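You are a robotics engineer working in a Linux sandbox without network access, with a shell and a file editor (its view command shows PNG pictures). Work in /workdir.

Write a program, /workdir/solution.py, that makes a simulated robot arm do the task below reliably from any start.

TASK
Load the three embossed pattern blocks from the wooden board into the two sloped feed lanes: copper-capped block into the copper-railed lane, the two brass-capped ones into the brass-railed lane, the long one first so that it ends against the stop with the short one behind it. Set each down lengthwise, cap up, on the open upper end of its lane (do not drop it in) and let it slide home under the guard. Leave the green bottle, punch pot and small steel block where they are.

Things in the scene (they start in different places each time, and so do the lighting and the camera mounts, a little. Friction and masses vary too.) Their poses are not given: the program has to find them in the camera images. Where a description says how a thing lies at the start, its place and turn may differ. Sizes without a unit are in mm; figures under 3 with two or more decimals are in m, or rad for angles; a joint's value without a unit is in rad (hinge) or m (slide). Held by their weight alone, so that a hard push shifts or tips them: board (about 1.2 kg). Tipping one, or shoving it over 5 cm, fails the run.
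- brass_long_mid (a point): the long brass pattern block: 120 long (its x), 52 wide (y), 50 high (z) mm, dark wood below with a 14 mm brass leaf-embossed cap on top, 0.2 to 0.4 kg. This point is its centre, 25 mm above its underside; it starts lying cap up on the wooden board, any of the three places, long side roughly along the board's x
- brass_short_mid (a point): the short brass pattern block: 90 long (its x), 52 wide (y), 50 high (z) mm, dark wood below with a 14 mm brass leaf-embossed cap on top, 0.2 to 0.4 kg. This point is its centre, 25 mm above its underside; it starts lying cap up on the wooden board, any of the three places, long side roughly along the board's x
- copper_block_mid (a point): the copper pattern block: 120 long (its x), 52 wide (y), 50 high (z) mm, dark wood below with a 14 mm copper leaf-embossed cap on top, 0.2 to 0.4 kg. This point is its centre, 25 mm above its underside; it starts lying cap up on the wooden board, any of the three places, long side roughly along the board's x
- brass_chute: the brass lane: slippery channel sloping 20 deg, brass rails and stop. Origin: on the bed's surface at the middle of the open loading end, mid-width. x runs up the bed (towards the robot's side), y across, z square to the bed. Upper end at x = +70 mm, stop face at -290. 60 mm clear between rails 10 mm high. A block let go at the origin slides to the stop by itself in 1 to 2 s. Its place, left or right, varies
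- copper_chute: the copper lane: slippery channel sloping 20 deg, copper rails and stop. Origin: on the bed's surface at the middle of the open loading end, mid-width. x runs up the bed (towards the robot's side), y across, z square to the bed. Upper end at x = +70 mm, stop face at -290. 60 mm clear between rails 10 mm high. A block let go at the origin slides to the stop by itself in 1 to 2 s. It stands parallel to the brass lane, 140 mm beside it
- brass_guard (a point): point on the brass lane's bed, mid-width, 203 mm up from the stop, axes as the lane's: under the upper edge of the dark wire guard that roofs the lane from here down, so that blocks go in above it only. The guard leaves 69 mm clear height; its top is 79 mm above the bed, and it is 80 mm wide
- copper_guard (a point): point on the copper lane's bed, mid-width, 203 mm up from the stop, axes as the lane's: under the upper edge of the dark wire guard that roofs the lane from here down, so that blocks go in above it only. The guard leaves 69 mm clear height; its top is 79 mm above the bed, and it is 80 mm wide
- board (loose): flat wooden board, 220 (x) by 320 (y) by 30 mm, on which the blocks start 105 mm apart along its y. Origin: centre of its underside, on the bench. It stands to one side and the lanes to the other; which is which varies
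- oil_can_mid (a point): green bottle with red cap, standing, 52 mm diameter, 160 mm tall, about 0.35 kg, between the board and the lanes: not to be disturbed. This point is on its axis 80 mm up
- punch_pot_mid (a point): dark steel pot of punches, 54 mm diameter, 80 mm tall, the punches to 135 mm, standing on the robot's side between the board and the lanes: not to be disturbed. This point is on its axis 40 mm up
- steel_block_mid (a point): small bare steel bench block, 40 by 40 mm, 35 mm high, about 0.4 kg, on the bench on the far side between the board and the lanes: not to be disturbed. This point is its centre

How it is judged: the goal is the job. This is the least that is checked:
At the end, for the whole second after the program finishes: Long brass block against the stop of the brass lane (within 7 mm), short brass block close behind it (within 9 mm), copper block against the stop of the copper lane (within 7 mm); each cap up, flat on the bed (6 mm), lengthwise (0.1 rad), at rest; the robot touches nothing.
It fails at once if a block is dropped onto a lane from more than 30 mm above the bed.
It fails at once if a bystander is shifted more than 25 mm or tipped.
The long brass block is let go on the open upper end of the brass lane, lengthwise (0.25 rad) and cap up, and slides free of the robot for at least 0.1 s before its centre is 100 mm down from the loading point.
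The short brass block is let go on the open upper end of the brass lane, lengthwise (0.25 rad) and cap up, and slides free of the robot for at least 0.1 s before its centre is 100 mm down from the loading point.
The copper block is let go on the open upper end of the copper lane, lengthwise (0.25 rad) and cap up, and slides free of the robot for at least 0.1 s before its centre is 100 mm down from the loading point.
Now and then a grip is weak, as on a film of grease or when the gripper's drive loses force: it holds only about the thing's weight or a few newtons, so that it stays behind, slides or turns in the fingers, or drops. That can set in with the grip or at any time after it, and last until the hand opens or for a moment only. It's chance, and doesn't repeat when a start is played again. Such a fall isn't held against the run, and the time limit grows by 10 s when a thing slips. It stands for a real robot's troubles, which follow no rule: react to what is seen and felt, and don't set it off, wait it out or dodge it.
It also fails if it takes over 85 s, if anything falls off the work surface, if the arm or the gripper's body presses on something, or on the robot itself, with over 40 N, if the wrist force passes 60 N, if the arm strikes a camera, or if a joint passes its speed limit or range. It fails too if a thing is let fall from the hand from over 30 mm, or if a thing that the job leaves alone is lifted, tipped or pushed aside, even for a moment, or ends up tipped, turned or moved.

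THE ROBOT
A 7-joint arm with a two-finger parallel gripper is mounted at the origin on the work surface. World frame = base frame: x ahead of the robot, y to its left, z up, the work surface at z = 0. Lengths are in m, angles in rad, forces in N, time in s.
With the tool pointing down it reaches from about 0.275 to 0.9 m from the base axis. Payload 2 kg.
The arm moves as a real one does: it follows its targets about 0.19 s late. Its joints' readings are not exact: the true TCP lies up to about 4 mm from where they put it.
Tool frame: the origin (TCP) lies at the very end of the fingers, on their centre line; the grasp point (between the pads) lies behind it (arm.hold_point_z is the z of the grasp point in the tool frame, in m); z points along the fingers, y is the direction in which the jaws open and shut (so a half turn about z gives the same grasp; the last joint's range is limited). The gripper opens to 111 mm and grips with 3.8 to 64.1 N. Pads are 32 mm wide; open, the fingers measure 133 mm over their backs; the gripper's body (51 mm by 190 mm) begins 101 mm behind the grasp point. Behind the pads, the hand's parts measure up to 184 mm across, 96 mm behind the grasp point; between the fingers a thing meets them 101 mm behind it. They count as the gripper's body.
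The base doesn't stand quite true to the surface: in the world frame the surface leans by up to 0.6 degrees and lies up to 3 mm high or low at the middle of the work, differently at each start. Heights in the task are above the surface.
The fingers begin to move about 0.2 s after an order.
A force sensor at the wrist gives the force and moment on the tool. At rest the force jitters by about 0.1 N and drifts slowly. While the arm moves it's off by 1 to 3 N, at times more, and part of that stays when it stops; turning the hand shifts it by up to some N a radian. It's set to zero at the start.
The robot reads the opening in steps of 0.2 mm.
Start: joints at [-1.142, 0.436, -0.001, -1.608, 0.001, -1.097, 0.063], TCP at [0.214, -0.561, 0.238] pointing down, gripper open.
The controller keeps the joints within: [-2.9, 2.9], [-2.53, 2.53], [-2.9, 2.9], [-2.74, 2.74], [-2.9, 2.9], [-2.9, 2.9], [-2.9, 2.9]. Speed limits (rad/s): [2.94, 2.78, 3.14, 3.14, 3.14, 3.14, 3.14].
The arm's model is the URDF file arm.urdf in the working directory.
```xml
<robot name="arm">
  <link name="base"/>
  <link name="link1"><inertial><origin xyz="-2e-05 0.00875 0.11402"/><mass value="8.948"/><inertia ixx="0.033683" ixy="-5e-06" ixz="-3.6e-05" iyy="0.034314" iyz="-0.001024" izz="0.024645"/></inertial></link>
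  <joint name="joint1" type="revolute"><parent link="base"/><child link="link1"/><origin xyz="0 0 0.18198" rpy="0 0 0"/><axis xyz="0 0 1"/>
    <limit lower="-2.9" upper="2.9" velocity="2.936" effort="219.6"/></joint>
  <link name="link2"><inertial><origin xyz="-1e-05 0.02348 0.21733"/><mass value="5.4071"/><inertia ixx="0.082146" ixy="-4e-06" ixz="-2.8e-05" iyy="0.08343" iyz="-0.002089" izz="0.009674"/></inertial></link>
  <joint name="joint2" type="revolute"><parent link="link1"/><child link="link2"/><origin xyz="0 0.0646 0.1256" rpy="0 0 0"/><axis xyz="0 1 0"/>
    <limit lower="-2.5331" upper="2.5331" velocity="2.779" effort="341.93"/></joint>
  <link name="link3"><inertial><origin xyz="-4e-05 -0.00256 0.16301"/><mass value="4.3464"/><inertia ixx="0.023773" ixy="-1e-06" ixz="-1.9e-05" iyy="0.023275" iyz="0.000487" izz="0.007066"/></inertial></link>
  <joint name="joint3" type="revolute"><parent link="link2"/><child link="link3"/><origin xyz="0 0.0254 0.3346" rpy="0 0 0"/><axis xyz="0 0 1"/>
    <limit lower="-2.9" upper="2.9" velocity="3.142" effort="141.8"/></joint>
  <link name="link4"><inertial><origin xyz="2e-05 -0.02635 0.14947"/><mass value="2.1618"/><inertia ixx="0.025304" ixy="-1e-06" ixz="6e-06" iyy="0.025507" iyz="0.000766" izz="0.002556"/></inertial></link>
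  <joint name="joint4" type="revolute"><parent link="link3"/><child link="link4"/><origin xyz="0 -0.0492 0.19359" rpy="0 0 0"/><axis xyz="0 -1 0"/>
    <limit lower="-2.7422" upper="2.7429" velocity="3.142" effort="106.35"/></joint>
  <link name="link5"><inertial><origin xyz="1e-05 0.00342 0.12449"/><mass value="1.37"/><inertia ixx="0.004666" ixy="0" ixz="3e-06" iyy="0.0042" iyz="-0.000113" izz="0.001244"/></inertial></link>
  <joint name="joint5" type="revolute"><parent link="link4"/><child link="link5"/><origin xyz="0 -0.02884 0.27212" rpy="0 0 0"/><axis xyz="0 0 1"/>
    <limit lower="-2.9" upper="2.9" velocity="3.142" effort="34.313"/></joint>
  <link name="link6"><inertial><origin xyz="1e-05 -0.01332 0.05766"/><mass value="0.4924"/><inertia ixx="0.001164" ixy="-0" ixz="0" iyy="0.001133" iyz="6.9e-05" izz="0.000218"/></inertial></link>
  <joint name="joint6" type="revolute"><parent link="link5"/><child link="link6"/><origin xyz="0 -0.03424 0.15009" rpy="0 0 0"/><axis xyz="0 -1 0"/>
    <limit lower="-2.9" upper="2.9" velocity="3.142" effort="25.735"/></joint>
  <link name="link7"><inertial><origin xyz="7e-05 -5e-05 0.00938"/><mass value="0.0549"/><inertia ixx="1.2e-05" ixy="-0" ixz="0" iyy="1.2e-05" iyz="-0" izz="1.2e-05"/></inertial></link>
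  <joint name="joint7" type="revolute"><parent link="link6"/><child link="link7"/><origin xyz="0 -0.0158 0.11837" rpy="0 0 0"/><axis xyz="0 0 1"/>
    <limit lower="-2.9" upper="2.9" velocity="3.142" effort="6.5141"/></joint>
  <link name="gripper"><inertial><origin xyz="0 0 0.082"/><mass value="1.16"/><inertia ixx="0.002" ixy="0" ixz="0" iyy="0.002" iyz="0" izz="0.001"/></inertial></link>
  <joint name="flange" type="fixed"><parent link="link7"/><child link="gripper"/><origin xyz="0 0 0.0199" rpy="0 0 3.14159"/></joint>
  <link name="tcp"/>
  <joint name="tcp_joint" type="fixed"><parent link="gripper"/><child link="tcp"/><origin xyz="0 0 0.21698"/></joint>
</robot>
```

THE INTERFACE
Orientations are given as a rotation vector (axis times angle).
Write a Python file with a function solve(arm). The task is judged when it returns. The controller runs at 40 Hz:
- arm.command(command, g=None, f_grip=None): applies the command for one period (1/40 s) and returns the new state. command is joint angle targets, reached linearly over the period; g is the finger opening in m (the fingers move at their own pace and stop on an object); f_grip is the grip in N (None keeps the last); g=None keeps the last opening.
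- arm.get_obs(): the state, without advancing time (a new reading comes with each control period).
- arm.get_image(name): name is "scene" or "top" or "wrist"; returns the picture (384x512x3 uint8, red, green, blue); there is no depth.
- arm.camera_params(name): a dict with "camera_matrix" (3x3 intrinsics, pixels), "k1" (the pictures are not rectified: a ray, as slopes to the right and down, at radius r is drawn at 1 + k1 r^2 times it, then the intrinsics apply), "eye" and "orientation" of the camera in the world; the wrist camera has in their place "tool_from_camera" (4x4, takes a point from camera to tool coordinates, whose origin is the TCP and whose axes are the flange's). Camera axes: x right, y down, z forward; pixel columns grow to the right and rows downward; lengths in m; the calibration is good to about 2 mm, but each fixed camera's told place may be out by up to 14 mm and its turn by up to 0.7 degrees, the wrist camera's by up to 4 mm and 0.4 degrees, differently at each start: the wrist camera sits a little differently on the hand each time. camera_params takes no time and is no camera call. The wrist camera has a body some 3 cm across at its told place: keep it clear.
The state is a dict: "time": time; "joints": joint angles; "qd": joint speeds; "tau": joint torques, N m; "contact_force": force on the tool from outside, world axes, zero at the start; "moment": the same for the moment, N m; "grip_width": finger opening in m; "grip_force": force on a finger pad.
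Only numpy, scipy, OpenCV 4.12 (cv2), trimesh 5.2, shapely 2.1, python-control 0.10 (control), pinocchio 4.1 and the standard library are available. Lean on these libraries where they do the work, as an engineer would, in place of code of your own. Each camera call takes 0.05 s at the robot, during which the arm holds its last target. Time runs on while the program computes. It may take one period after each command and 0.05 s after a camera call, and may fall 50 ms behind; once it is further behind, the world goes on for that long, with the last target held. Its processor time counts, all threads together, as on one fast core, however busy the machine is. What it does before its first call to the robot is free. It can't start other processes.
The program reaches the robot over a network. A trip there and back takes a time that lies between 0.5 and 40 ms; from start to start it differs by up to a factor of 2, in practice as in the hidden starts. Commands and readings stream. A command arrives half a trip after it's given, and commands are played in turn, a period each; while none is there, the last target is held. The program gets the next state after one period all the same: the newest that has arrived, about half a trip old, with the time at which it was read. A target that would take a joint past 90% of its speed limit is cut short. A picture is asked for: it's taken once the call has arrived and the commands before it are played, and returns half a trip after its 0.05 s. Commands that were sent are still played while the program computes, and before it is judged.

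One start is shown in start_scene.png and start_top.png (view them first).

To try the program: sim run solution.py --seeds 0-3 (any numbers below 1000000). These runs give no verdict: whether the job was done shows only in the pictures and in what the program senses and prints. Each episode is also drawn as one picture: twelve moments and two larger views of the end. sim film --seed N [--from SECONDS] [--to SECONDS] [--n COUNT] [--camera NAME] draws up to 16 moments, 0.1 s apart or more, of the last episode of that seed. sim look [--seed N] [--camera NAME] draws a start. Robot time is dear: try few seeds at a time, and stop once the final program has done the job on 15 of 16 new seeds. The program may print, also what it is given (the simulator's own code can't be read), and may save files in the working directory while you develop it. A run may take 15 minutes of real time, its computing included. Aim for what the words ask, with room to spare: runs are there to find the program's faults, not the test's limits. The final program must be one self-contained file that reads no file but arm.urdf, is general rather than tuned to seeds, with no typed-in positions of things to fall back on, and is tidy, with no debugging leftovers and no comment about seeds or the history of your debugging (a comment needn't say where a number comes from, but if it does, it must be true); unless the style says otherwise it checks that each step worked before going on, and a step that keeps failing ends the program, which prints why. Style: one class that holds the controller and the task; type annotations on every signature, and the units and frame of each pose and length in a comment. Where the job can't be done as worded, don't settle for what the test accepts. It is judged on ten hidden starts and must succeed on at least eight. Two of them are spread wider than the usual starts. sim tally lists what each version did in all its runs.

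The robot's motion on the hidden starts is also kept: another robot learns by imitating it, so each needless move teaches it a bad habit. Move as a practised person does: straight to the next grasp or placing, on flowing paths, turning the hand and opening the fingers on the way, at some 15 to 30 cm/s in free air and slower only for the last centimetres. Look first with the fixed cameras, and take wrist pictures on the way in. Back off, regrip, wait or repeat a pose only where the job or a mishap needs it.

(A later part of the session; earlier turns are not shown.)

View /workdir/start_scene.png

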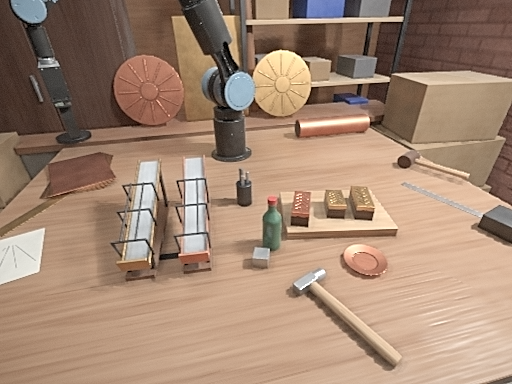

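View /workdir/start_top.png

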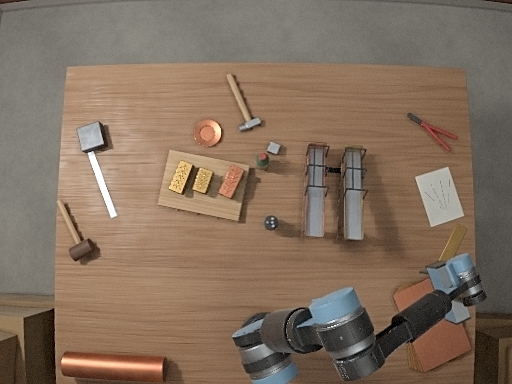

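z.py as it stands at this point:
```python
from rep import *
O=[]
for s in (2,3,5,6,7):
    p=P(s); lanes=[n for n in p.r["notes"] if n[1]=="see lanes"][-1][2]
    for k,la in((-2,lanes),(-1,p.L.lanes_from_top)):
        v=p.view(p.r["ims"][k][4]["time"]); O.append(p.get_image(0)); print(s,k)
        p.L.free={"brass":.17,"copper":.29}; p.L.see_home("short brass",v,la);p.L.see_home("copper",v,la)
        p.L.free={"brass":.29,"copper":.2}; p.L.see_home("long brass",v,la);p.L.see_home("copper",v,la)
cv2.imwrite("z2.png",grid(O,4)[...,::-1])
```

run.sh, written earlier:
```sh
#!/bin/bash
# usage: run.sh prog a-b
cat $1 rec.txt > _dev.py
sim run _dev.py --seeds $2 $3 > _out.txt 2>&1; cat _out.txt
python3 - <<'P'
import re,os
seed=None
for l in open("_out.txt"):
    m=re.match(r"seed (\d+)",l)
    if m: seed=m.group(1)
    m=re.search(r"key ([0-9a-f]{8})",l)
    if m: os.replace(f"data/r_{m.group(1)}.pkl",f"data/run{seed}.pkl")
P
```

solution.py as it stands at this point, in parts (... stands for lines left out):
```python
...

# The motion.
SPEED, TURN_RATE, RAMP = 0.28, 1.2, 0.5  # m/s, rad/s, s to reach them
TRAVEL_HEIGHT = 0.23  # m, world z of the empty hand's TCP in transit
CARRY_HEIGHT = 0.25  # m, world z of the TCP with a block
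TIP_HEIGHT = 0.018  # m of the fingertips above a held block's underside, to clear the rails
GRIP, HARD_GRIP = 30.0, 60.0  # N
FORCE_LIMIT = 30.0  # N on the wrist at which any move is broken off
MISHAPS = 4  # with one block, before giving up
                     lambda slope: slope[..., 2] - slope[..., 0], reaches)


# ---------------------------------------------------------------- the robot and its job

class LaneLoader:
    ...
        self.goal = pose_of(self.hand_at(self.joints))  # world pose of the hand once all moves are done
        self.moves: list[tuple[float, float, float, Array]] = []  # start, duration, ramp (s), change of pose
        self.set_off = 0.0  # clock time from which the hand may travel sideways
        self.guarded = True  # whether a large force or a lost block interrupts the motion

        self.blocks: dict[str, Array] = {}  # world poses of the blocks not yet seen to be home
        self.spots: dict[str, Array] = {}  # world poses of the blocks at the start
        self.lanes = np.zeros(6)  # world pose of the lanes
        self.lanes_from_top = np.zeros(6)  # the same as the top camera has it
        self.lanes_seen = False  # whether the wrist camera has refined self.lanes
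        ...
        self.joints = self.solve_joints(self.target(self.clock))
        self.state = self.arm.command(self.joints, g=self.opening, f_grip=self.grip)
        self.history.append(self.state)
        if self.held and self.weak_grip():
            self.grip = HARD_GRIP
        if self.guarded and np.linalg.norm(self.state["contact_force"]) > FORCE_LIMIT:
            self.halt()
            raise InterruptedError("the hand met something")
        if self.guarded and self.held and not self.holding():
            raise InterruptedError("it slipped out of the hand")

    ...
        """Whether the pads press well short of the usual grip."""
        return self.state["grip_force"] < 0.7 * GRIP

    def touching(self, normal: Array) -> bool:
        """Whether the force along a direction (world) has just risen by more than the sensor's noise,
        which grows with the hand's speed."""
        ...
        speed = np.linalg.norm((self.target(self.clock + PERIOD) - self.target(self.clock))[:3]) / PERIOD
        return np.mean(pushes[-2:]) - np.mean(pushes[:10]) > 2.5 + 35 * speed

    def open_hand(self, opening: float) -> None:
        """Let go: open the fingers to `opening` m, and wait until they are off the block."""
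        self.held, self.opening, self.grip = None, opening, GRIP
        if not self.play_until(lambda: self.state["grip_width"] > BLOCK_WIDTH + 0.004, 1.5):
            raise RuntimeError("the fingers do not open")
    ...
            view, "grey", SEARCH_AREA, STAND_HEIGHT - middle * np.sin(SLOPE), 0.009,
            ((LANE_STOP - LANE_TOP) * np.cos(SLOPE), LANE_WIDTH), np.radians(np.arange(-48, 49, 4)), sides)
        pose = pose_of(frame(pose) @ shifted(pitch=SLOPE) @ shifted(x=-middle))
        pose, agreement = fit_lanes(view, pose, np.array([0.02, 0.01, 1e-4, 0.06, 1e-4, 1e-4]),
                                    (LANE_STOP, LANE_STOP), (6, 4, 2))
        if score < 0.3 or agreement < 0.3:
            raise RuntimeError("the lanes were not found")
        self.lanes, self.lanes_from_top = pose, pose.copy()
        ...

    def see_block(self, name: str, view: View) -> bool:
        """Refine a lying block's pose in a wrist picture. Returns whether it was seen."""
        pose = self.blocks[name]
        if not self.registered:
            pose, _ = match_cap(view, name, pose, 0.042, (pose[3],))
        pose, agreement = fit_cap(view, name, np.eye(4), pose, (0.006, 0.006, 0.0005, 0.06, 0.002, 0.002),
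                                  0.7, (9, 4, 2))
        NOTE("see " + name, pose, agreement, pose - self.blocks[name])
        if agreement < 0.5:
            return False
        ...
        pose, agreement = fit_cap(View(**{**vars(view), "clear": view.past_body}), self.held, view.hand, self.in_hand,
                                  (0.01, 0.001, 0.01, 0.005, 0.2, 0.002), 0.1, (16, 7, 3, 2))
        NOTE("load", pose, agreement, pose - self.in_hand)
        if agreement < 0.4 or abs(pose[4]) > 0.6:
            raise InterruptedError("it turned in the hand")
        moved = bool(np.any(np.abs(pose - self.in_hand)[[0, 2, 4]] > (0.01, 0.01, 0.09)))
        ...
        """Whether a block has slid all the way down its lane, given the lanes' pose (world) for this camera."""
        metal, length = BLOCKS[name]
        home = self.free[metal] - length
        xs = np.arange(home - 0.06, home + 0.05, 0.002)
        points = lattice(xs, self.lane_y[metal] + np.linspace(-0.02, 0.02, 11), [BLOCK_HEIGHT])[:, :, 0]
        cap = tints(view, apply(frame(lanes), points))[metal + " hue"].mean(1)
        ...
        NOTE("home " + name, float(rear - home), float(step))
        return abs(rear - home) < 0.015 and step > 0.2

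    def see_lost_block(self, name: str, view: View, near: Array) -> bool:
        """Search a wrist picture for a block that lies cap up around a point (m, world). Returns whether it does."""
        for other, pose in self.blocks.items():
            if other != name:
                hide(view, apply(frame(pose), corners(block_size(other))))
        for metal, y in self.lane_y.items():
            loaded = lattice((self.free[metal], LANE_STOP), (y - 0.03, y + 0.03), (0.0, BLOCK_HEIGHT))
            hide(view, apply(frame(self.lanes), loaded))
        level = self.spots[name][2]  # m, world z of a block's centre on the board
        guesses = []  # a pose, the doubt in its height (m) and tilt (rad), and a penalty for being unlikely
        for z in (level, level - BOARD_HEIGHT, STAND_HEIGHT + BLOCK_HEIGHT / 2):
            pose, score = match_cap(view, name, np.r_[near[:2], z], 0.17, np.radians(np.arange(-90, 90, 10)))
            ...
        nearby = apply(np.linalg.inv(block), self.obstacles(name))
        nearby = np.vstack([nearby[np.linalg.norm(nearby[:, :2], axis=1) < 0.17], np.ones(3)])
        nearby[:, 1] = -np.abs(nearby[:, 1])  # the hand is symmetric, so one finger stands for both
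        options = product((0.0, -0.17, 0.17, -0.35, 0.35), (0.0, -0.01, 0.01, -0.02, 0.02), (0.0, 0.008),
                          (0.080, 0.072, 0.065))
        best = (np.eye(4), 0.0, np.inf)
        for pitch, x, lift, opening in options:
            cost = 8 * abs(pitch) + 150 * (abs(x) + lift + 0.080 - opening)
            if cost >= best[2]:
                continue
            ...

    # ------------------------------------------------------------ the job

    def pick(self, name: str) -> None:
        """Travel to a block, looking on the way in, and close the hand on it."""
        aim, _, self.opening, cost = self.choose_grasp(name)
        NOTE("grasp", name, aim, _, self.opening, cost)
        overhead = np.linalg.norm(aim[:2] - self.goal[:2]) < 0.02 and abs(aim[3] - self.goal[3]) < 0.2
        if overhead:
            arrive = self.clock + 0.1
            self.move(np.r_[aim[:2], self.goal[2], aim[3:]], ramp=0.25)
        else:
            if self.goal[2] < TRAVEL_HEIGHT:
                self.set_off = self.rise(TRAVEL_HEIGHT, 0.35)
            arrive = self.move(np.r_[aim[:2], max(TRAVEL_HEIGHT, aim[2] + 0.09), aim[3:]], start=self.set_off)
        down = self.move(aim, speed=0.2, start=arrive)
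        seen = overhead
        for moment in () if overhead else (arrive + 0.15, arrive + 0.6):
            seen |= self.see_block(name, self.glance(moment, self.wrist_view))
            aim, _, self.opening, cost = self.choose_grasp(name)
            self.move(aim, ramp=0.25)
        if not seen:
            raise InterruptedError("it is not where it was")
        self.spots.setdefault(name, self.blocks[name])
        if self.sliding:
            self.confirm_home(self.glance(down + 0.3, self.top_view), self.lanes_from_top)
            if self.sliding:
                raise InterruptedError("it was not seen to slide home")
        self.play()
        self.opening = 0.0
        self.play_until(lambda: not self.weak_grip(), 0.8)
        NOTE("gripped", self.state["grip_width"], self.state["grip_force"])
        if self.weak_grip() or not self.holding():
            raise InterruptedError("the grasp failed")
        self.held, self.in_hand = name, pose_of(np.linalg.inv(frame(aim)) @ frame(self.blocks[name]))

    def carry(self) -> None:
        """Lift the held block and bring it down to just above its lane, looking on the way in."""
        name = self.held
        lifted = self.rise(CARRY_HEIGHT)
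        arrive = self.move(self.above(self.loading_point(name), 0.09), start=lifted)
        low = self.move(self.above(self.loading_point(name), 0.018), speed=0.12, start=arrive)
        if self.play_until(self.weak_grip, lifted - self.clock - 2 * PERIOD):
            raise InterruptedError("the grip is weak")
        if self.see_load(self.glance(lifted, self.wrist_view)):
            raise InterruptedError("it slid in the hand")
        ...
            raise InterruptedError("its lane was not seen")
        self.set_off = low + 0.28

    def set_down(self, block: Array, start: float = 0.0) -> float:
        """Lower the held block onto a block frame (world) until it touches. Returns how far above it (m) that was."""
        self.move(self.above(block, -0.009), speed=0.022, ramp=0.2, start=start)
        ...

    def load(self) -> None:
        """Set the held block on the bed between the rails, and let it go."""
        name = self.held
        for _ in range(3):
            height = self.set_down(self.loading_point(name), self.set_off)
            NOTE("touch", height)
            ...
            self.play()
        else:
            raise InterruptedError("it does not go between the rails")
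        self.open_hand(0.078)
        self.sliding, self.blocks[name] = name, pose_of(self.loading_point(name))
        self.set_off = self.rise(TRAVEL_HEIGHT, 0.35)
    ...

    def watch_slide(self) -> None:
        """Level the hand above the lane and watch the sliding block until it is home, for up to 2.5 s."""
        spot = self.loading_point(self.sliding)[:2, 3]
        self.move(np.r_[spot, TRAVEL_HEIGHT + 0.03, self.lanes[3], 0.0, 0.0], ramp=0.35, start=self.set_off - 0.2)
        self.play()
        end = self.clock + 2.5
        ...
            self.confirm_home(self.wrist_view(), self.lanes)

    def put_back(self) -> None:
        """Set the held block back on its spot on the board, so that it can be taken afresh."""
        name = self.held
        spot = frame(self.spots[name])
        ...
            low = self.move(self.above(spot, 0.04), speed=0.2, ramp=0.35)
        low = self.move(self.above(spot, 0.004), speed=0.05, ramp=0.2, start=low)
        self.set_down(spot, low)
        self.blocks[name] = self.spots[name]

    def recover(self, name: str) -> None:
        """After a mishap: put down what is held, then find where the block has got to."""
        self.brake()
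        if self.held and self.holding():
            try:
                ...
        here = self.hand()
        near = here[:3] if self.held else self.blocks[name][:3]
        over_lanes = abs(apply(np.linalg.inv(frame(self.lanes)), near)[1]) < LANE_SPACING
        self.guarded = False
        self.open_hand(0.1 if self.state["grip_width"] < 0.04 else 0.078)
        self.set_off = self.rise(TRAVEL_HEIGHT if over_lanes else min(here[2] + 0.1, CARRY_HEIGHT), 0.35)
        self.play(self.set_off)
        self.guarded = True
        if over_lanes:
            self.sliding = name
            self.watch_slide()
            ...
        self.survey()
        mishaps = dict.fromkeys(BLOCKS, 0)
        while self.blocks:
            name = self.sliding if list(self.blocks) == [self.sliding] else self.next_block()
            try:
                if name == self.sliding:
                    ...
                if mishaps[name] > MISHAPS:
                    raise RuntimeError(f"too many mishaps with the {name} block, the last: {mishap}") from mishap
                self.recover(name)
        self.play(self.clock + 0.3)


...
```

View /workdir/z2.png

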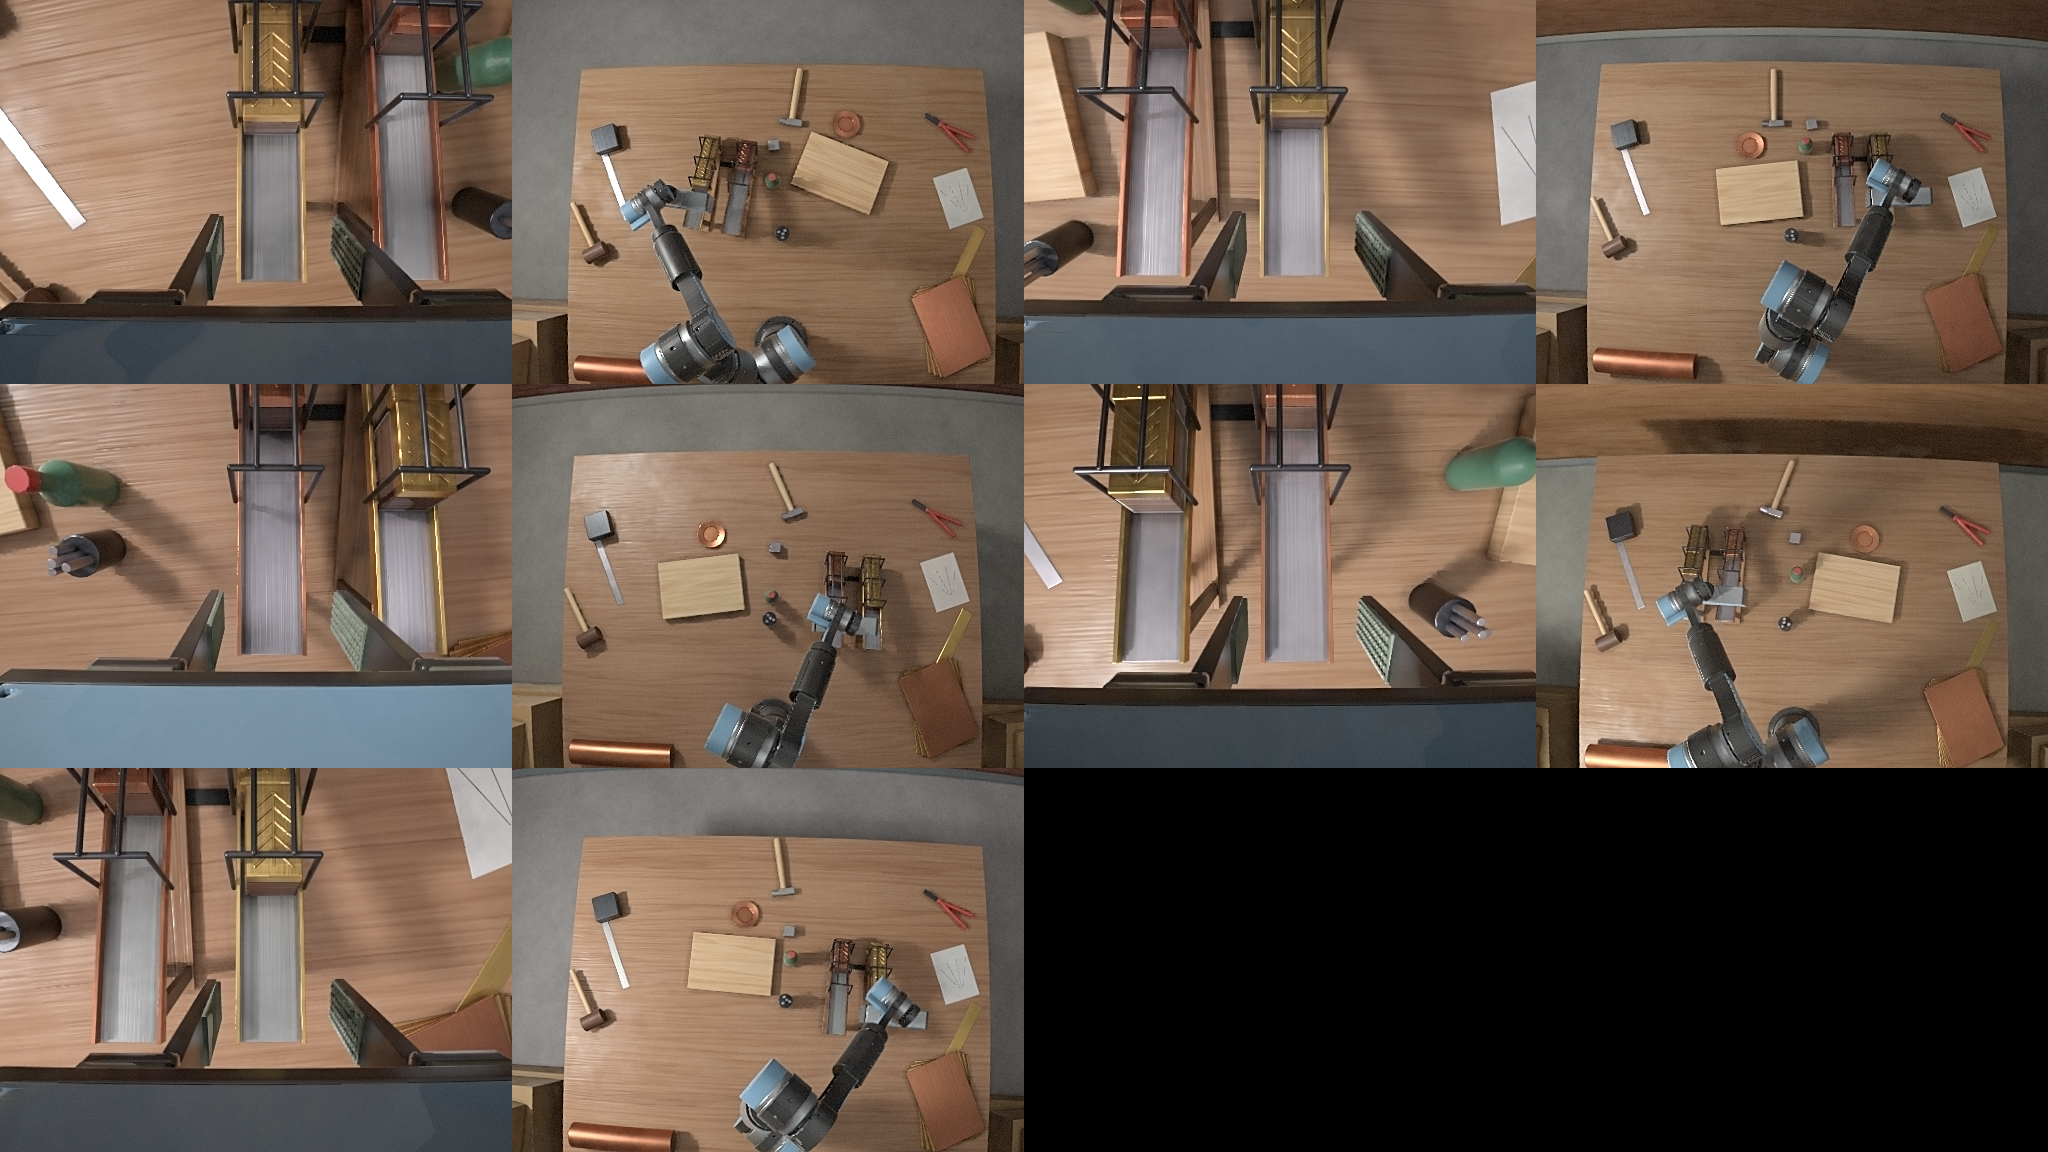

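```bash
cd /workdir; cat > ed.py <<'E'
class Ed:
    def __init__(s): s.s=open("/workdir/solution.py").read()
    def r(s,a,b):
        assert s.s.count(a)==1,(s.s.count(a),a); s.s=s.s.replace(a,b)
    def cut(s,a,b,new):
        i=s.s.index(a); j=s.s.index(b,i); s.s=s.s[:i]+new+s.s[j:]
    def w(s): open("/workdir/solution.py","w").write(s.s)
E
python3 - <<'E'
from ed import *; e=Ed()
e.r('''# ---------------------------------------------------------------- the robot and its job''','''def bed_border(view: View, lanes: Array, ys: Sequence[float], near: float, sign: float) -> tuple[float, float]:
    """The lanes' x (m), within 60 mm of `near`, at which the bare beds at `ys` (m) begin (sign +1) or
    end (sign -1), and the size of that step in greyness. `lanes` is their pose (world)."""
    xs = near + np.linspace(-0.06, 0.06, 61)
    points = lattice(xs, np.add.outer(ys, np.linspace(-0.02, 0.02, 11)).ravel(), [0.0])[:, :, 0]
    grey = sign * tints(view, apply(frame(lanes), points))["grey"].mean(1)
    split = np.cumsum(grey - grey.mean())[:-1].argmin() + 1
    return xs[split - 1:split + 1].mean(), grey[split:].mean() - grey[:split].mean()


# ---------------------------------------------------------------- the robot and its job''')
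e.r('''        pose, agreement = fit_lanes(view, pose, np.array([0.02, 0.01, 1e-4, 0.06, 1e-4, 1e-4]),
                                    (LANE_STOP, LANE_STOP), (6, 4, 2))
''','''        overhang = bed_border(view, pose, sides, LANE_TOP, 1.0)[0] - LANE_TOP
        pose[:2] = apply(frame(pose), np.array([overhang, 0.0, 0.0]))[:2]
        pose, agreement = fit_lanes(view, pose, np.array([0.01, 0.01, 1e-4, 0.06, 1e-4, 1e-4]),
                                    (LANE_STOP, LANE_STOP), (6, 4, 2))
''')
e.cut("        xs = np.arange(home - 0.06","    def see_lost_block",'''        rear, step = bed_border(view, lanes, [self.lane_y[metal]], home, -1.0)
        top = lattice(home + np.linspace(0.005, 0.05, 12), self.lane_y[metal] + np.linspace(-0.02, 0.02, 11),
                      [BLOCK_HEIGHT])[:, :, 0]
        tint = tints(view, apply(frame(lanes), top))
        cap = tint[metal + " hue"].sum() / max(tint["seen"].sum(), 1.0)
        NOTE("home " + name, float(rear - home), float(step), float(cap))
        return abs(rear - home) < 0.014 and step > 0.3 and cap > 0.3

''')
e.r('''        self.guarded = True  # whether a large force or a lost block interrupts the motion
''','''        self.backing_off = 0.0  # clock time until which a force already met is not reported again
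''')
e.r('''        self.spots: dict[str, Array] = {}  # world poses of the blocks at the start
''','''        self.current = ""  # the block being dealt with
''')
e.r('''        if self.guarded and np.linalg.norm(self.state["contact_force"]) > FORCE_LIMIT:
            self.halt()
''','''        if self.clock > self.backing_off and np.linalg.norm(self.state["contact_force"]) > FORCE_LIMIT:
            self.halt()
            self.backing_off = self.clock + 1.0
''')
e.r("if self.guarded and self.held and","if self.held and")
e.cut("    def touching(","    def open_hand",'''    def feel_down(self, goal: Array, normal: Array, start: float) -> float:
        """Creep to just past a hand pose (world) against a direction (world), from a clock time, and stop at
        the first touch. Returns how far above the pose (m) that was."""
        def height() -> float:
            return (self.hand() - goal)[:3] @ normal

        def touching() -> bool:
            pushes = [state["contact_force"] @ normal for state in list(self.history)[-16:]]
            speed = np.linalg.norm((self.target(self.clock + PERIOD) - self.target(self.clock))[:3]) / PERIOD
            doubt = 35 * speed + (4.0 if height() > 0.015 else 0.0)  # N: the sensor is noisy at speed
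            return np.mean(pushes[-2:]) - np.mean(pushes[:10]) > 2.5 + doubt

        self.move(np.r_[goal[:3] - OVERTRAVEL * normal, goal[3:]], speed=CREEP, ramp=0.2, start=start)
        self.play_until(lambda: touching() or not self.moves, 6.0)
        self.halt()
        return height()

''')
e.r("TRAVEL_HEIGHT = 0.23","CREEP, OVERTRAVEL = 0.024, 0.009  # m/s when feeling for a surface, m by which it may lie lower\nTRAVEL_HEIGHT = 0.23")
e.cut("        pose = self.blocks[name]\n        if not self.registered","        NOTE(\"see \"",'''        known = self.blocks[name]
        reach, yaws = 0.02 if self.registered else 0.042, known[3] + np.radians([-10, -5, 0, 5, 10])
        pose, _ = match_cap(view, name, known, reach, yaws)
        height, tilt = (0.004, 0.03) if np.abs(known[4:]).max() > 0.05 else (0.0005, 0.002)
        pose, agreement = fit_cap(view, name, np.eye(4), np.r_[pose[:4], known[4:]],
                                  (0.006, 0.006, height, 0.06, tilt, tilt), 0.7, (7, 4, 2))
''')
e.r("abs(pose[4]) > 0.6","abs(pose[4]) > 0.45")
e.cut("        for metal, y in self.lane_y.items():\n            loaded","        guesses = []",'''        for metal, y in self.lane_y.items():
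            roofed = lattice((min(self.free[metal], GUARD_START), LANE_STOP), (y - 0.03, y + 0.03), (0.0, BLOCK_HEIGHT))
            hide(view, apply(frame(self.lanes), roofed))
        level = BOARD_HEIGHT + BLOCK_HEIGHT / 2
''')
e.cut("    def pick(","    def carry",'''    def pick(self, name: str) -> None:
        """Travel to a block, looking on the way in, and close the hand on it."""
        aim, _, self.opening, cost = self.choose_grasp(name)
        NOTE("grasp", name, aim, _, self.opening, cost)
        # Off the board, low things that were not surveyed may lie under the fingers.
        strayed = abs(self.blocks[name][2] - BOARD_HEIGHT - BLOCK_HEIGHT / 2) > 0.006
        short = np.array([0, 0, 0.024 * strayed, 0, 0, 0])
        if np.linalg.norm(aim[:2] - self.goal[:2]) < 0.015 and np.abs(aim - self.goal)[3:].max() < 0.15:
            self.move(np.r_[aim[:2], self.goal[2], aim[3:]], ramp=0.25)
            down = self.move(aim + short, speed=0.2)
        else:
            if self.goal[2] < TRAVEL_HEIGHT:
                self.set_off = self.rise(TRAVEL_HEIGHT, 0.35)
            arrive = self.move(np.r_[aim[:2], max(TRAVEL_HEIGHT, aim[2] + 0.12), aim[3:]], start=self.set_off)
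            down = self.move(aim + short, speed=0.2, start=arrive)
            seen = False
            for moment in (arrive + 0.15, arrive + 0.6):
                view = self.glance(moment, self.wrist_view)
                seen |= self.see_block(name, view)
                aim, _, self.opening, cost = self.choose_grasp(name)
                self.move(aim + short, ramp=0.25)
            if not seen:
                raise InterruptedError("it is not where it was")
        if self.sliding:
            self.confirm_home(self.glance(down + 0.3, self.top_view), self.lanes_from_top)
            if self.sliding:
                self.current = self.sliding
                raise InterruptedError("it was not seen to slide home")
        if strayed:
            self.feel_down(aim + [0, 0, OVERTRAVEL, 0, 0, 0], np.array([0.0, 0.0, 1.0]), down + 0.3)
            self.move(self.goal + [0, 0, 0.002, 0, 0, 0], ramp=0.1)
        self.play()
        self.opening = 0.0
        self.play_until(lambda: not self.weak_grip(), 0.8)
        NOTE("gripped", self.state["grip_width"], self.state["grip_force"])
        if self.weak_grip() or not self.holding():
            raise InterruptedError("the grasp failed")
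        self.held = name
        self.in_hand = pose_of(np.linalg.inv(frame(self.goal)) @ frame(self.blocks[name])) * [1, 0, 1, 0, 1, 0]

''')
e.cut("    def set_down","    def load",'''    def set_down(self, block: Array, start: float) -> float:
        """Lower the held block onto a block frame (world) until it touches. Returns how far above it (m) that was."""
        return self.feel_down(self.above(block, 0.0), block[:3, 2], start)

''')
e.r('''        spot = self.loading_point(self.sliding)[:2, 3]
''','''        spot = (self.loading_point(self.sliding) @ shifted(z=0.1))[:2, 3]
''')
e.r('''Set the held block back on its spot on the board, so''','''Set the held block back where it was taken from, so''')
e.r('''        name = self.held
        spot = frame(self.spots[name])
        if np.linalg.norm(self.goal[:2] - spot[:2, 3]) > 0.03:''','''        spot = frame(self.blocks[self.held])
        if np.linalg.norm((self.goal - self.above(spot, 0.0))[:2]) > 0.02:''')
e.r('''        self.blocks[name] = self.spots[name]
''','')
e.r('''        self.guarded = False
        self.open_hand(0.1 if self.state["grip_width"] < 0.04 else 0.078)
''','''        self.open_hand()
''')
e.r('''        self.play(self.set_off)
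        self.guarded = True
''','')
e.r("self.open_hand(0.078)","self.open_hand()")
e.r('''    def open_hand(self, opening: float) -> None:
        """Let go: open the fingers to `opening` m, and wait until they are off the block."""
        self.held, self.opening, self.grip = None, opening, GRIP''','''    def open_hand(self) -> None:
        """Let go, and wait until the fingers are off the block."""
        self.held, self.opening, self.grip = None, OPENINGS[0], GRIP''')
e.r('''(0.0, 0.008),
                          (0.080, 0.072, 0.065))''','''(0.0, 0.008), OPENINGS)''')
e.r("lift + 0.080 - opening","lift + OPENINGS[0] - opening")
e.r("GRIP, HARD_GRIP =","OPENINGS = (0.080, 0.072, 0.065)  # m, the usual one and narrower ones for tight places\nGRIP, HARD_GRIP =")
e.cut("            name = self.sliding if list","        self.play(self.clock + 0.3)",'''            self.current = self.sliding if list(self.blocks) == [self.sliding] else self.next_block()
            try:
                if self.current == self.sliding:
                    self.watch_slide()
                    if self.sliding:
                        raise InterruptedError("it was not seen to slide home")
                else:
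                    self.pick(self.current)
                    self.carry()
                    self.load()
            except InterruptedError as mishap:
                print(f"Mishap with the {self.current} block: {mishap}")
                NOTE("MISHAP")
                mishaps[self.current] += 1
                if mishaps[self.current] > MISHAPS:
                    raise RuntimeError(f"too many mishaps with the {self.current} block") from mishap
                self.recover(self.current)
''')
e.w()
E
python3 off.py | grep -E "lanes"; python3 z.py | paste - - - - - ; ./run.sh solution.py 8-11 | cut -c1-140 | grep -vE "calib|pairings|bystanders|^    0\.[0-9]+ (long|short|copper)"
```

```text
   lanes [524.9, 163.7, 146.0, -185.6, 349.1, -0.0] 0.731 0.713 [93.19999694824219, -164.10000610351562]
   lanes [539.1, -239.6, 146.0, 172.0, 349.1, 0.0] 0.735 0.631 [-136.6999969482422, 30.100000381469727]
   lanes [488.0, 239.8, 146.0, -146.3, 349.1, -0.0] 0.749 0.756 [-152.39999389648438, 66.5999984741211]
   lanes [486.8, -255.4, 146.0, 24.6, 349.1, 0.0] 0.704 0.631 [52.79999923706055, -167.60000610351562]
   lanes [515.8, 282.9, 146.0, -160.1, 349.1, -0.0] 0.701 0.675 [-139.89999389648438, 84.0999984741211]
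   lanes [359.2, -290.9, 146.0, -80.9, 349.1, -0.0] 0.724 0.688 [126.80000305175781, -115.80000305175781]
   lanes [478.7, 306.4, 146.0, -47.1, 349.1, -0.0] 0.683 0.794 [-127.19999694824219, 53.20000076293945]
   lanes [373.0, -280.6, 146.0, -93.2, 349.1, 0.0] 0.735 0.731 [153.5, -81.19999694824219]
   lanes [453.0, 119.1, 146.0, 95.0, 349.1, -0.0] 0.747 0.875 [97.4000015258789, -164.0]
   lanes [525.6, -193.9, 146.0, 95.2, 349.1, 0.0] 0.763 0.575 [-100.69999694824219, 116.0]
   lanes [521.9, 191.2, 146.0, -130.9, 349.1, -0.0] 0.675 0.700 [-137.6999969482422, 106.19999694824219]
   lanes [474.4, 236.8, 146.0, -167.1, 349.1, -0.0] 0.779 0.738 [-179.0, 78.5]
2 -2	   home short brass 0.001 0.875 0.782	   home copper -0.001 0.934 0.677	   home long brass -0.039 0.147 0.677	   home copper 0.021 0.056 0.204
2 -1	   home short brass 0.005 0.936 0.928	   home copper 0.005 0.893 0.842	   home long brass -0.025 0.004 0.933	   home copper 0.047 0.001 0.008
3 -2	   home short brass 0.001 0.849 0.762	   home copper 0.001 0.906 0.945	   home long brass -0.039 0.189 0.839	   home copper 0.025 0.060 0.223
3 -1	   home short brass -0.059 0.000 0.000	   home copper 0.005 0.888 0.952	   home long brass 0.029 0.820 0.876	   home copper -0.005 0.009 0.042
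5 -2	   home short brass 0.001 0.912 0.850	   home copper 0.001 0.848 0.808	   home long brass -0.041 0.079 0.885	   home copper 0.047 0.002 0.000
5 -1	   home short brass 0.001 0.893 0.991	   home copper 0.003 0.841 0.746	   home long brass -0.053 0.015 0.946	   home copper 0.013 0.002 0.002
6 -2	   home short brass 0.003 0.806 0.783	   home copper 0.001 0.865 0.874	   home long brass -0.039 0.207 0.902	   home copper 0.051 0.060 0.000
6 -1	   home short brass 0.003 0.870 0.828	   home copper 0.003 0.841 0.897	   home long brass -0.039 0.029 0.813	   home copper 0.047 0.065 0.010
7 -2	   home short brass 0.001 0.902 0.817	   home copper 0.001 0.923 0.904	   home long brass -0.039 0.135 0.811	   home copper 0.029 0.047 0.189
7 -1	   home short brass 0.053 0.049 0.017	   home copper 0.003 0.945 0.885	   home long brass -0.005 0.773 0.986	   home copper 0.045 0.006 0.014
seed 8: ran (26.57 s, 0.06 s of it while the program computed)
  peaks (forces smoothed over 0.04 s; joint_speed as a share of its limit): {'wrist_N': 17.88, 'joint_speed': 0.23}
  printed:
    0.12 lanes [453.0, 119.1, 146.0, 95.0, 349.1, -0.0] 0.7466 0.8750 [97.4000015258789, -164.0]
    0.18 grasp long brass [604.0, -305.0, 48.0, -209.4, 0.0, 0.0] [0.0, 0.0, 7.0, 0.0, -0.0, 0.0] 0.0800 0.0000
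    2.08 see long brass [610.7, -289.1, 55.4, -275.4, 0.1, 0.2] 0.9211 [6.7, 15.9, 0.4, -66.0, 0.1, 0.2]
    2.53 see long brass [608.6, -290.2, 55.6, -265.4, 0.4, 0.2] 0.9605 [-2.1, -1.1, 0.2, 10.1, 0.3, -0.0]
    3.63 gripped 0.0520 32.1974
    4.42 load [0.8, -0.9, 3.8, -4.4, 7.9, 0.1] 0.9000 [0.8, -0.9, -3.2, -4.4, 7.9, 0.1]
    5.82 load [0.3, -0.9, 4.4, -5.8, 32.5, 0.1] 0.8400 [0.3, -0.9, -2.6, -5.8, 32.5, 0.1]
    5.82 see lanes [448.1, 132.0, 143.1, 98.1, 349.5, 0.3] 0.7615 [-11.6, -3.0, -2.9, 3.1, 0.4, 0.3]
    6.36 load [0.3, -0.8, 4.0, -5.8, 17.4, 0.1] 0.9600 [0.3, -0.8, -3.0, -5.8, 17.4, 0.1]
    6.36 see lanes [449.0, 128.3, 143.8, 97.9, 348.5, 0.9] 0.7386 [0.8, -3.7, 0.7, -0.2, -0.6, 0.9]
    7.51 touch 0.0034
    7.76 grasp copper [627.7, -189.1, 48.0, -261.8, 0.0, 0.0] [0.0, 0.0, 7.0, 0.0, -0.0, 0.0] 0.0800 0.0000
    9.39 see copper [617.9, -191.3, 55.3, -282.2, 0.2, -0.1] 0.9211 [-9.8, -2.3, 0.3, -20.4, 0.2, -0.1]
    9.86 see copper [619.1, -191.6, 55.3, -271.8, 0.3, -0.1] 0.8553 [1.2, -0.3, -0.1, 10.4, 0.1, 0.0]
    10.47 home long brass 0.0030 0.9148 0.9218
    10.95 gripped 0.0520 31.7357
    11.73 load [4.4, -1.0, 3.8, -4.2, 1.0, 0.1] 0.8846 [4.4, -1.0, -3.2, -4.2, 1.0, 0.1]
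    13.30 load [4.3, -1.0, 3.8, -5.1, 4.9, 0.1] 0.8654 [4.3, -1.0, -3.2, -5.1, 4.9, 0.1]
    13.30 see lanes [451.5, 130.7, 145.9, 97.7, 347.4, -0.5] 0.7857 [2.6, 2.3, 2.0, -0.2, -1.7, -0.5]
    13.82 load [4.5, -1.0, 3.8, -5.9, -1.9, 0.1] 0.9231 [4.5, -1.0, -3.2, -5.9, -1.9, 0.1]
    13.82 see lanes [448.9, 128.1, 145.0, 99.7, 350.7, -0.0] 0.7184 [-2.7, -2.6, -0.9, 2.0, 1.7, -0.0]
    15.04 touch 0.0017
    15.29 grasp short brass [537.7, -357.1, 48.0, -261.8, 0.0, 0.0] [0.0, 0.0, 7.0, 0.0, -0.0, 0.0] 0.0800 0.0000
    17.88 see short brass [535.3, -357.6, 55.4, -236.6, 0.2, -0.3] 0.8684 [-2.4, -0.5, 0.4, 25.2, 0.2, -0.3]
    18.32 see short brass [536.4, -358.4, 55.5, -211.2, 0.5, -0.3] 0.9474 [1.1, -0.8, 0.1, 25.4, 0.3, -0.0]
    18.93 home copper -0.0010 0.9526 0.9077
    19.43 gripped 0.0523 30.6019
    20.23 load [7.4, -0.9, 4.9, -7.4, 5.3, 0.0] 0.8448 [7.4, -0.9, -2.1, -7.4, 5.3, 0.0]
    21.78 load [2.1, -0.9, 5.0, -7.4, -20.7, 0.1] 0.8929 [2.1, -0.9, -2.0, -7.4, -20.7, 0.1]
    21.78 see lanes [449.4, 129.5, 143.0, 97.4, 348.1, -0.4] 0.7548 [0.5, 1.4, -2.0, -2.3, -0.9, -0.4]
    22.32 load [0.2, -0.8, 4.6, -7.1, 3.4, 0.1] 0.8333 [0.2, -0.8, -2.4, -7.1, 3.4, 0.1]
    22.32 see lanes [449.2, 128.4, 143.7, 97.6, 349.3, 0.9] 0.7845 [-0.2, -1.1, 0.7, 0.3, 0.2, 0.9]
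    23.48 touch 0.0031
    24.94 home short brass 0.0030 0.8982 0.7648
    All three blocks are home.
    key 6fbf1cb8
seed 9: ran (28.47 s, 0.05 s of it while the program computed)
  peaks (forces smoothed over 0.04 s; joint_speed as a share of its limit): {'wrist_N': 16.69, 'joint_speed': 0.24}
  printed:
    0.12 lanes [525.6, -193.9, 146.0, 95.2, 349.1, 0.0] 0.7634 0.5750 [-100.69999694824219, 116.0]
    0.17 grasp long brass [541.0, 290.0, 48.0, 157.1, -0.0, 0.0] [0.0, 0.0, 7.0, 0.0, -0.0, 0.0] 0.0800 0.0000
    3.67 see long brass [529.7, 290.6, 55.0, 156.3, -0.0, 0.0] 0.9077 [-11.3, 0.6, 0.0, -0.8, -0.0, 0.0]
    4.10 see long brass [528.2, 289.2, 55.1, 164.0, 0.1, 0.1] 0.9868 [-1.6, -1.4, 0.1, 7.7, 0.1, 0.1]
    5.20 gripped 0.0518 32.8577
    5.99 load [-0.7, 0.4, 8.8, -1.0, 17.2, -0.1] 0.9167 [-0.7, 0.4, 1.8, -1.0, 17.2, -0.1]
    7.51 load [-0.1, 0.7, 8.8, -0.1, -3.4, -0.1] 0.8958 [-0.1, 0.7, 1.8, -0.1, -3.4, -0.1]
    7.51 see lanes [510.7, -200.7, 145.3, 98.8, 351.9, -0.2] 0.9362 [-3.7, -7.3, -0.7, 3.6, 2.9, -0.2]
    8.04 load [0.2, 0.7, 8.7, 0.6, -15.9, -0.1] 0.9167 [0.2, 0.7, 1.7, 0.6, -15.9, -0.1]
    8.04 see lanes [512.4, -198.0, 145.1, 96.1, 348.8, 0.9] 0.6071 [1.8, 2.7, -0.2, -2.7, -0.3, 0.9]
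    9.22 touch 0.0029
    9.47 grasp short brass [539.7, 169.6, 48.0, 209.4, -0.0, 0.0] [0.0, 0.0, 7.0, 0.0, -0.0, 0.0] 0.0800 0.0000
    11.11 see short brass [539.1, 168.2, 55.3, 209.3, 0.1, 0.2] 0.8684 [-0.6, -1.3, 0.3, -0.2, 0.1, 0.2]
    11.57 see short brass [538.4, 167.0, 55.3, 217.1, 0.1, 0.4] 0.9342 [-0.7, -1.2, -0.0, 7.8, -0.0, 0.1]
    12.18 home long brass 0.0030 0.8857 0.8686
    12.66 gripped 0.0518 32.8463
    13.45 load [2.7, 0.5, 8.9, -0.5, 19.3, -0.0] 0.9444 [2.7, 0.5, 1.9, -0.5, 19.3, -0.0]
    14.57 load [3.1, 0.7, 9.4, 1.3, 5.4, -0.1] 0.9630 [3.1, 0.7, 2.4, 1.3, 5.4, -0.1]
    14.57 see lanes [510.7, -200.6, 145.2, 98.4, 352.3, 0.3] 0.8952 [-1.7, -2.6, 0.1, 2.3, 3.2, 0.3]
    15.07 load [0.3, 0.6, 8.9, -1.2, -2.6, -0.1] 0.7885 [0.3, 0.6, 1.9, -1.2, -2.6, -0.1]
    15.07 see lanes [512.4, -197.8, 145.6, 96.4, 348.9, 0.1] 0.6562 [1.7, 2.8, 0.4, -2.0, -0.1, 0.1]
    16.27 touch 0.0024
    16.52 grasp copper [505.2, 387.6, 48.0, 523.6, -0.0, 0.0] [0.0, 0.0, 7.0, 0.0, -0.0, 0.0] 0.0800 0.0000
    18.94 see copper [500.9, 386.9, 55.1, 540.6, -0.1, 0.2] 0.8158 [-4.3, -0.6, 0.1, 17.0, -0.1, 0.2]
    19.41 see copper [502.4, 386.8, 55.1, 537.3, -0.1, 0.3] 0.9868 [1.4, -0.2, 0.0, -3.2, -0.0, 0.1]
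    20.02 home short brass 0.0010 0.9382 0.9305
    20.49 gripped 0.0518 32.8904
    21.27 load [-0.3, 0.4, 7.9, 0.5, 4.2, -0.1] 0.8542 [-0.3, 0.4, 0.9, 0.5, 4.2, -0.1]
    23.67 load [-0.6, 0.6, 8.5, 0.5, 12.3, -0.1] 0.8958 [-0.6, 0.6, 1.5, 0.5, 12.3, -0.1]
    23.67 see lanes [512.8, -200.0, 145.6, 94.6, 349.3, 0.4] 0.7875 [0.4, -2.2, -0.0, -1.8, 0.3, 0.4]
    24.21 load [-1.8, -0.6, 4.2, -5.2, 34.9, 0.1] 0.7551 [-1.8, -0.6, -2.8, -5.2, 34.9, 0.1]
    24.21 see lanes [515.5, -197.7, 145.5, 94.1, 349.2, 2.5] 0.9528 [2.8, 2.3, -0.0, -0.5, 0.2, 2.5]
    25.38 touch 0.0025
    26.84 home copper 0.0010 0.8353 0.7444
    All three blocks are home.
    key 6023798a
seed 10: ran (25.47 s)
  peaks (forces smoothed over 0.04 s; joint_speed as a share of its limit): {'wrist_N': 20.13, 'joint_speed': 0.3}
  printed:
    0.12 lanes [521.9, 191.2, 146.0, -130.9, 349.1, -0.0] 0.6749 0.7000 [-137.6999969482422, 106.19999694824219]
    0.12 grasp long brass [481.0, -252.0, 48.0, 366.5, -0.0, 0.0] [0.0, 0.0, 7.0, 0.0, -0.0, 0.0] 0.0800 0.0000
    1.81 see long brass [490.0, -254.8, 55.1, 318.1, -0.0, 0.1] 0.9605 [9.0, -2.8, 0.1, -48.5, -0.0, 0.1]
    2.25 see long brass [490.0, -255.6, 55.5, 319.6, 0.5, 0.1] 0.9211 [0.0, -0.8, 0.4, 1.6, 0.6, 0.1]
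    3.35 gripped 0.0520 33.3281
    4.14 load [-2.5, -0.3, 8.2, -6.6, 42.4, 0.0] 0.8750 [-2.5, -0.3, 1.2, -6.6, 42.4, 0.0]
    6.06 load [-2.3, -0.9, 5.4, -1.3, 23.5, 0.1] 0.9583 [-2.3, -0.9, -1.6, -1.3, 23.5, 0.1]
    6.06 see lanes [526.1, 185.7, 148.6, -132.6, 349.9, 1.9] 0.8958 [-4.8, -2.8, 2.7, -1.6, 0.8, 1.9]
    6.58 load [-2.1, -1.0, 5.1, -1.3, 15.0, 0.1] 0.9583 [-2.1, -1.0, -1.9, -1.3, 15.0, 0.1]
    6.58 see lanes [523.1, 184.5, 147.6, -128.3, 351.1, -1.2] 0.6782 [-3.0, -1.2, -1.0, 4.3, 2.0, -1.2]
    7.80 touch 0.0014
    8.05 grasp copper [423.0, -52.3, 48.0, 261.8, -0.0, 0.0] [0.0, 0.0, 7.0, 0.0, -0.0, 0.0] 0.0800 0.0000
    9.79 see copper [418.6, -54.9, 55.0, 222.9, 0.5, 0.3] 0.9643 [-4.4, -2.6, -0.0, -38.9, 0.5, 0.3]
    10.26 see copper [419.5, -52.4, 55.5, 224.8, 1.0, 0.2] 0.8947 [0.9, 2.5, 0.5, 1.9, 0.6, -0.0]
    10.88 home long brass -0.0030 0.7925 0.9571
    11.35 gripped 0.0520 32.8626
    12.14 load [2.2, 0.3, 11.3, -1.6, -6.5, -0.0] 0.8125 [2.2, 0.3, 4.3, -1.6, -6.5, -0.0]
    12.95 load [1.3, -0.9, 6.1, -3.4, 7.9, 0.1] 0.7800 [1.3, -0.9, -0.9, -3.4, 7.9, 0.1]
    12.95 see lanes [525.6, 183.3, 147.4, -129.5, 353.1, 0.8] 0.7712 [2.5, -1.2, -0.3, -1.3, 4.0, 0.8]
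    13.48 load [0.8, -0.9, 6.5, -4.1, 23.2, 0.1] 0.9600 [0.8, -0.9, -0.5, -4.1, 23.2, 0.1]
    13.48 see lanes [525.4, 184.6, 148.2, -133.0, 350.0, 1.0] 0.7547 [-0.2, 1.3, 0.8, -3.4, 0.9, 1.0]
    14.78 touch -0.0010
    15.03 grasp short brass [434.0, -158.8, 48.0, -1361.4, 0.0, 0.0] [0.0, 0.0, 7.0, 0.0, -0.0, 0.0] 0.0800 0.0000
    16.64 see short brass [427.4, -156.8, 54.9, -1172.1, 0.0, 0.2] 0.8684 [-6.5, 2.0, -0.1, 189.3, 0.0, 0.2]
    17.07 see short brass [428.2, -157.2, 55.1, -1143.6, 0.2, 0.1] 0.9474 [0.7, -0.4, 0.3, 28.5, 0.2, -0.1]
    17.68 home copper -0.0010 0.8182 0.9662
    18.18 gripped 0.0520 31.4246
    18.97 load [2.9, 0.3, 10.6, -5.2, -18.4, -0.1] 0.8269 [2.9, 0.3, 3.6, -5.2, -18.4, -0.1]
    20.55 load [0.9, -1.0, 6.1, -5.8, 16.3, 0.1] 0.8519 [0.9, -1.0, -0.9, -5.8, 16.3, 0.1]
    20.55 see lanes [524.9, 183.8, 147.9, -135.7, 349.5, 1.2] 0.8571 [-0.5, -0.8, -0.3, -2.7, 0.5, 1.2]
    21.08 load [0.9, -1.0, 6.0, -6.2, 19.3, 0.1] 0.8889 [0.9, -1.0, -1.0, -6.2, 19.3, 0.1]
    21.08 see lanes [523.8, 184.1, 148.2, -127.4, 350.7, -1.7] 0.7500 [-1.1, 0.3, 0.3, 8.3, 1.6, -1.7]
    22.38 touch -0.0002
    23.84 home short brass 0.0050 0.9238 0.8689
    All three blocks are home.
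    key c1150fe2
seed 11: ran (28.9 s, 0.05 s of it while the program computed)
  peaks (forces smoothed over 0.04 s; joint_speed as a share of its limit): {'wrist_N': 18.05, 'joint_speed': 0.21}
  printed:
    0.12 lanes [474.4, 236.8, 146.0, -167.1, 349.1, -0.0] 0.7785 0.7375 [-179.0, 78.5]
    0.12 grasp long brass [537.0, -207.0, 48.0, -261.8, 0.0, 0.0] [0.0, 0.0, 7.0, 0.0, -0.0, 0.0] 0.0800 0.0000
    2.10 see long brass [557.8, -198.4, 55.2, -267.8, 0.2, -0.3] 0.7500 [20.8, 8.6, 0.2, -6.0, 0.2, -0.3]
    2.53 see long brass [557.2, -198.5, 54.9, -260.6, 0.0, -0.2] 0.6711 [-0.5, -0.2, -0.3, 7.2, -0.2, 0.0]
    3.63 gripped 0.0518 34.6322
    4.42 load [1.6, -0.7, 3.2, -1.4, 7.9, 0.1] 0.9615 [1.6, -0.7, -3.8, -1.4, 7.9, 0.1]
    6.28 load [-0.3, -0.8, 0.3, -1.0, 4.3, 0.0] 0.8400 [-0.3, -0.8, -6.7, -1.0, 4.3, 0.0]
    6.28 see lanes [494.8, 243.1, 146.3, -176.0, 347.9, -3.8] 0.6602 [-0.4, -2.3, 0.3, -8.9, -1.1, -3.8]
    6.81 load [-0.3, -0.9, 0.3, 0.0, 1.5, 0.1] 0.9400 [-0.3, -0.9, -6.7, 0.0, 1.5, 0.1]
    6.81 see lanes [491.7, 244.0, 143.3, -178.2, 349.7, -1.6] 0.7791 [-3.1, 0.9, -3.0, -2.2, 0.6, -1.6]
    7.96 touch 0.0033
    8.21 grasp copper [482.3, -261.4, 48.0, -314.2, 0.0, 0.0] [0.0, 0.0, 7.0, 0.0, -0.0, 0.0] 0.0800 0.0000
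    10.82 see copper [483.3, -262.2, 55.4, -310.8, 0.2, -0.3] 0.6912 [1.0, -0.8, 0.4, 3.4, 0.2, -0.3]
    11.28 see copper [483.0, -261.2, 55.3, -294.9, 0.4, -0.3] 0.7632 [-0.3, 1.0, -0.0, 15.9, 0.2, -0.0]
    11.88 home long brass 0.0030 0.8625 0.8622
    12.38 gripped 0.0518 33.4436
    13.17 load [1.1, -0.5, 3.4, -7.6, 12.2, 0.0] 0.7800 [1.1, -0.5, -3.6, -7.6, 12.2, 0.0]
    14.75 load [0.9, -0.6, 3.2, -5.3, 18.2, 0.0] 0.8000 [0.9, -0.6, -3.8, -5.3, 18.2, 0.0]
    14.75 see lanes [489.9, 246.3, 138.8, -176.3, 344.7, -5.7] 0.7947 [-1.8, 2.3, -4.5, 2.0, -4.3, -5.7]
    15.28 load [-0.4, -0.7, 2.5, -4.3, -5.8, 0.0] 0.9600 [-0.4, -0.7, -4.5, -4.3, -5.8, 0.0]
    15.28 see lanes [490.8, 243.8, 140.4, -175.0, 347.5, 1.2] 0.8056 [0.9, -2.6, 1.6, 1.3, -1.6, 1.2]
    16.36 touch 0.0049
    16.61 grasp short brass [480.8, -389.4, 48.0, -418.9, 0.0, 0.0] [0.0, 0.0, 7.0, 0.0, -0.0, 0.0] 0.0800 0.0000
    19.19 see short brass [480.4, -389.0, 55.0, -500.4, -0.2, -0.2] 0.6184 [-0.4, 0.3, -0.0, -81.6, -0.2, -0.2]
    19.65 see short brass [480.2, -388.0, 54.8, -438.9, -0.1, -0.1] 0.8553 [-0.2, 1.0, -0.1, 61.5, 0.1, 0.1]
    20.26 home copper 0.0070 0.8649 0.7247
    20.73 gripped 0.0520 32.6485
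    21.52 load [1.7, -0.6, 4.1, -5.3, -2.9, 0.0] 0.8214 [1.7, -0.6, -2.9, -5.3, -2.9, 0.0]
    24.07 load [4.7, -0.9, 3.2, -3.3, -20.6, 0.1] 0.8448 [4.7, -0.9, -3.8, -3.3, -20.6, 0.1]
    24.07 see lanes [491.8, 244.5, 142.9, -178.2, 347.4, -0.7] 0.6036 [1.1, 0.7, 2.5, -3.2, -1.6, -0.7]
    24.58 load [1.5, -1.0, 2.6, -3.7, -15.7, 0.1] 0.9107 [1.5, -1.0, -4.4, -3.7, -15.7, 0.1]
    24.58 see lanes [490.5, 243.7, 142.4, -175.5, 349.3, -2.2] 0.8230 [-1.3, -0.8, -0.5, 2.7, 0.2, -2.2]
    25.81 touch 0.0015
    27.27 home short brass 0.0070 0.8903 0.7015
    All three blocks are home.
    key 60829ab6
seed 8 drawn, picture: /workdir/pics/film_24_8.png
seed 9 drawn, picture: /workdir/pics/film_24_9.png
seed 10 drawn, picture: /workdir/pics/film_24_10.png
seed 11 drawn, picture: /workdir/pics/film_24_11.png
4 run
```

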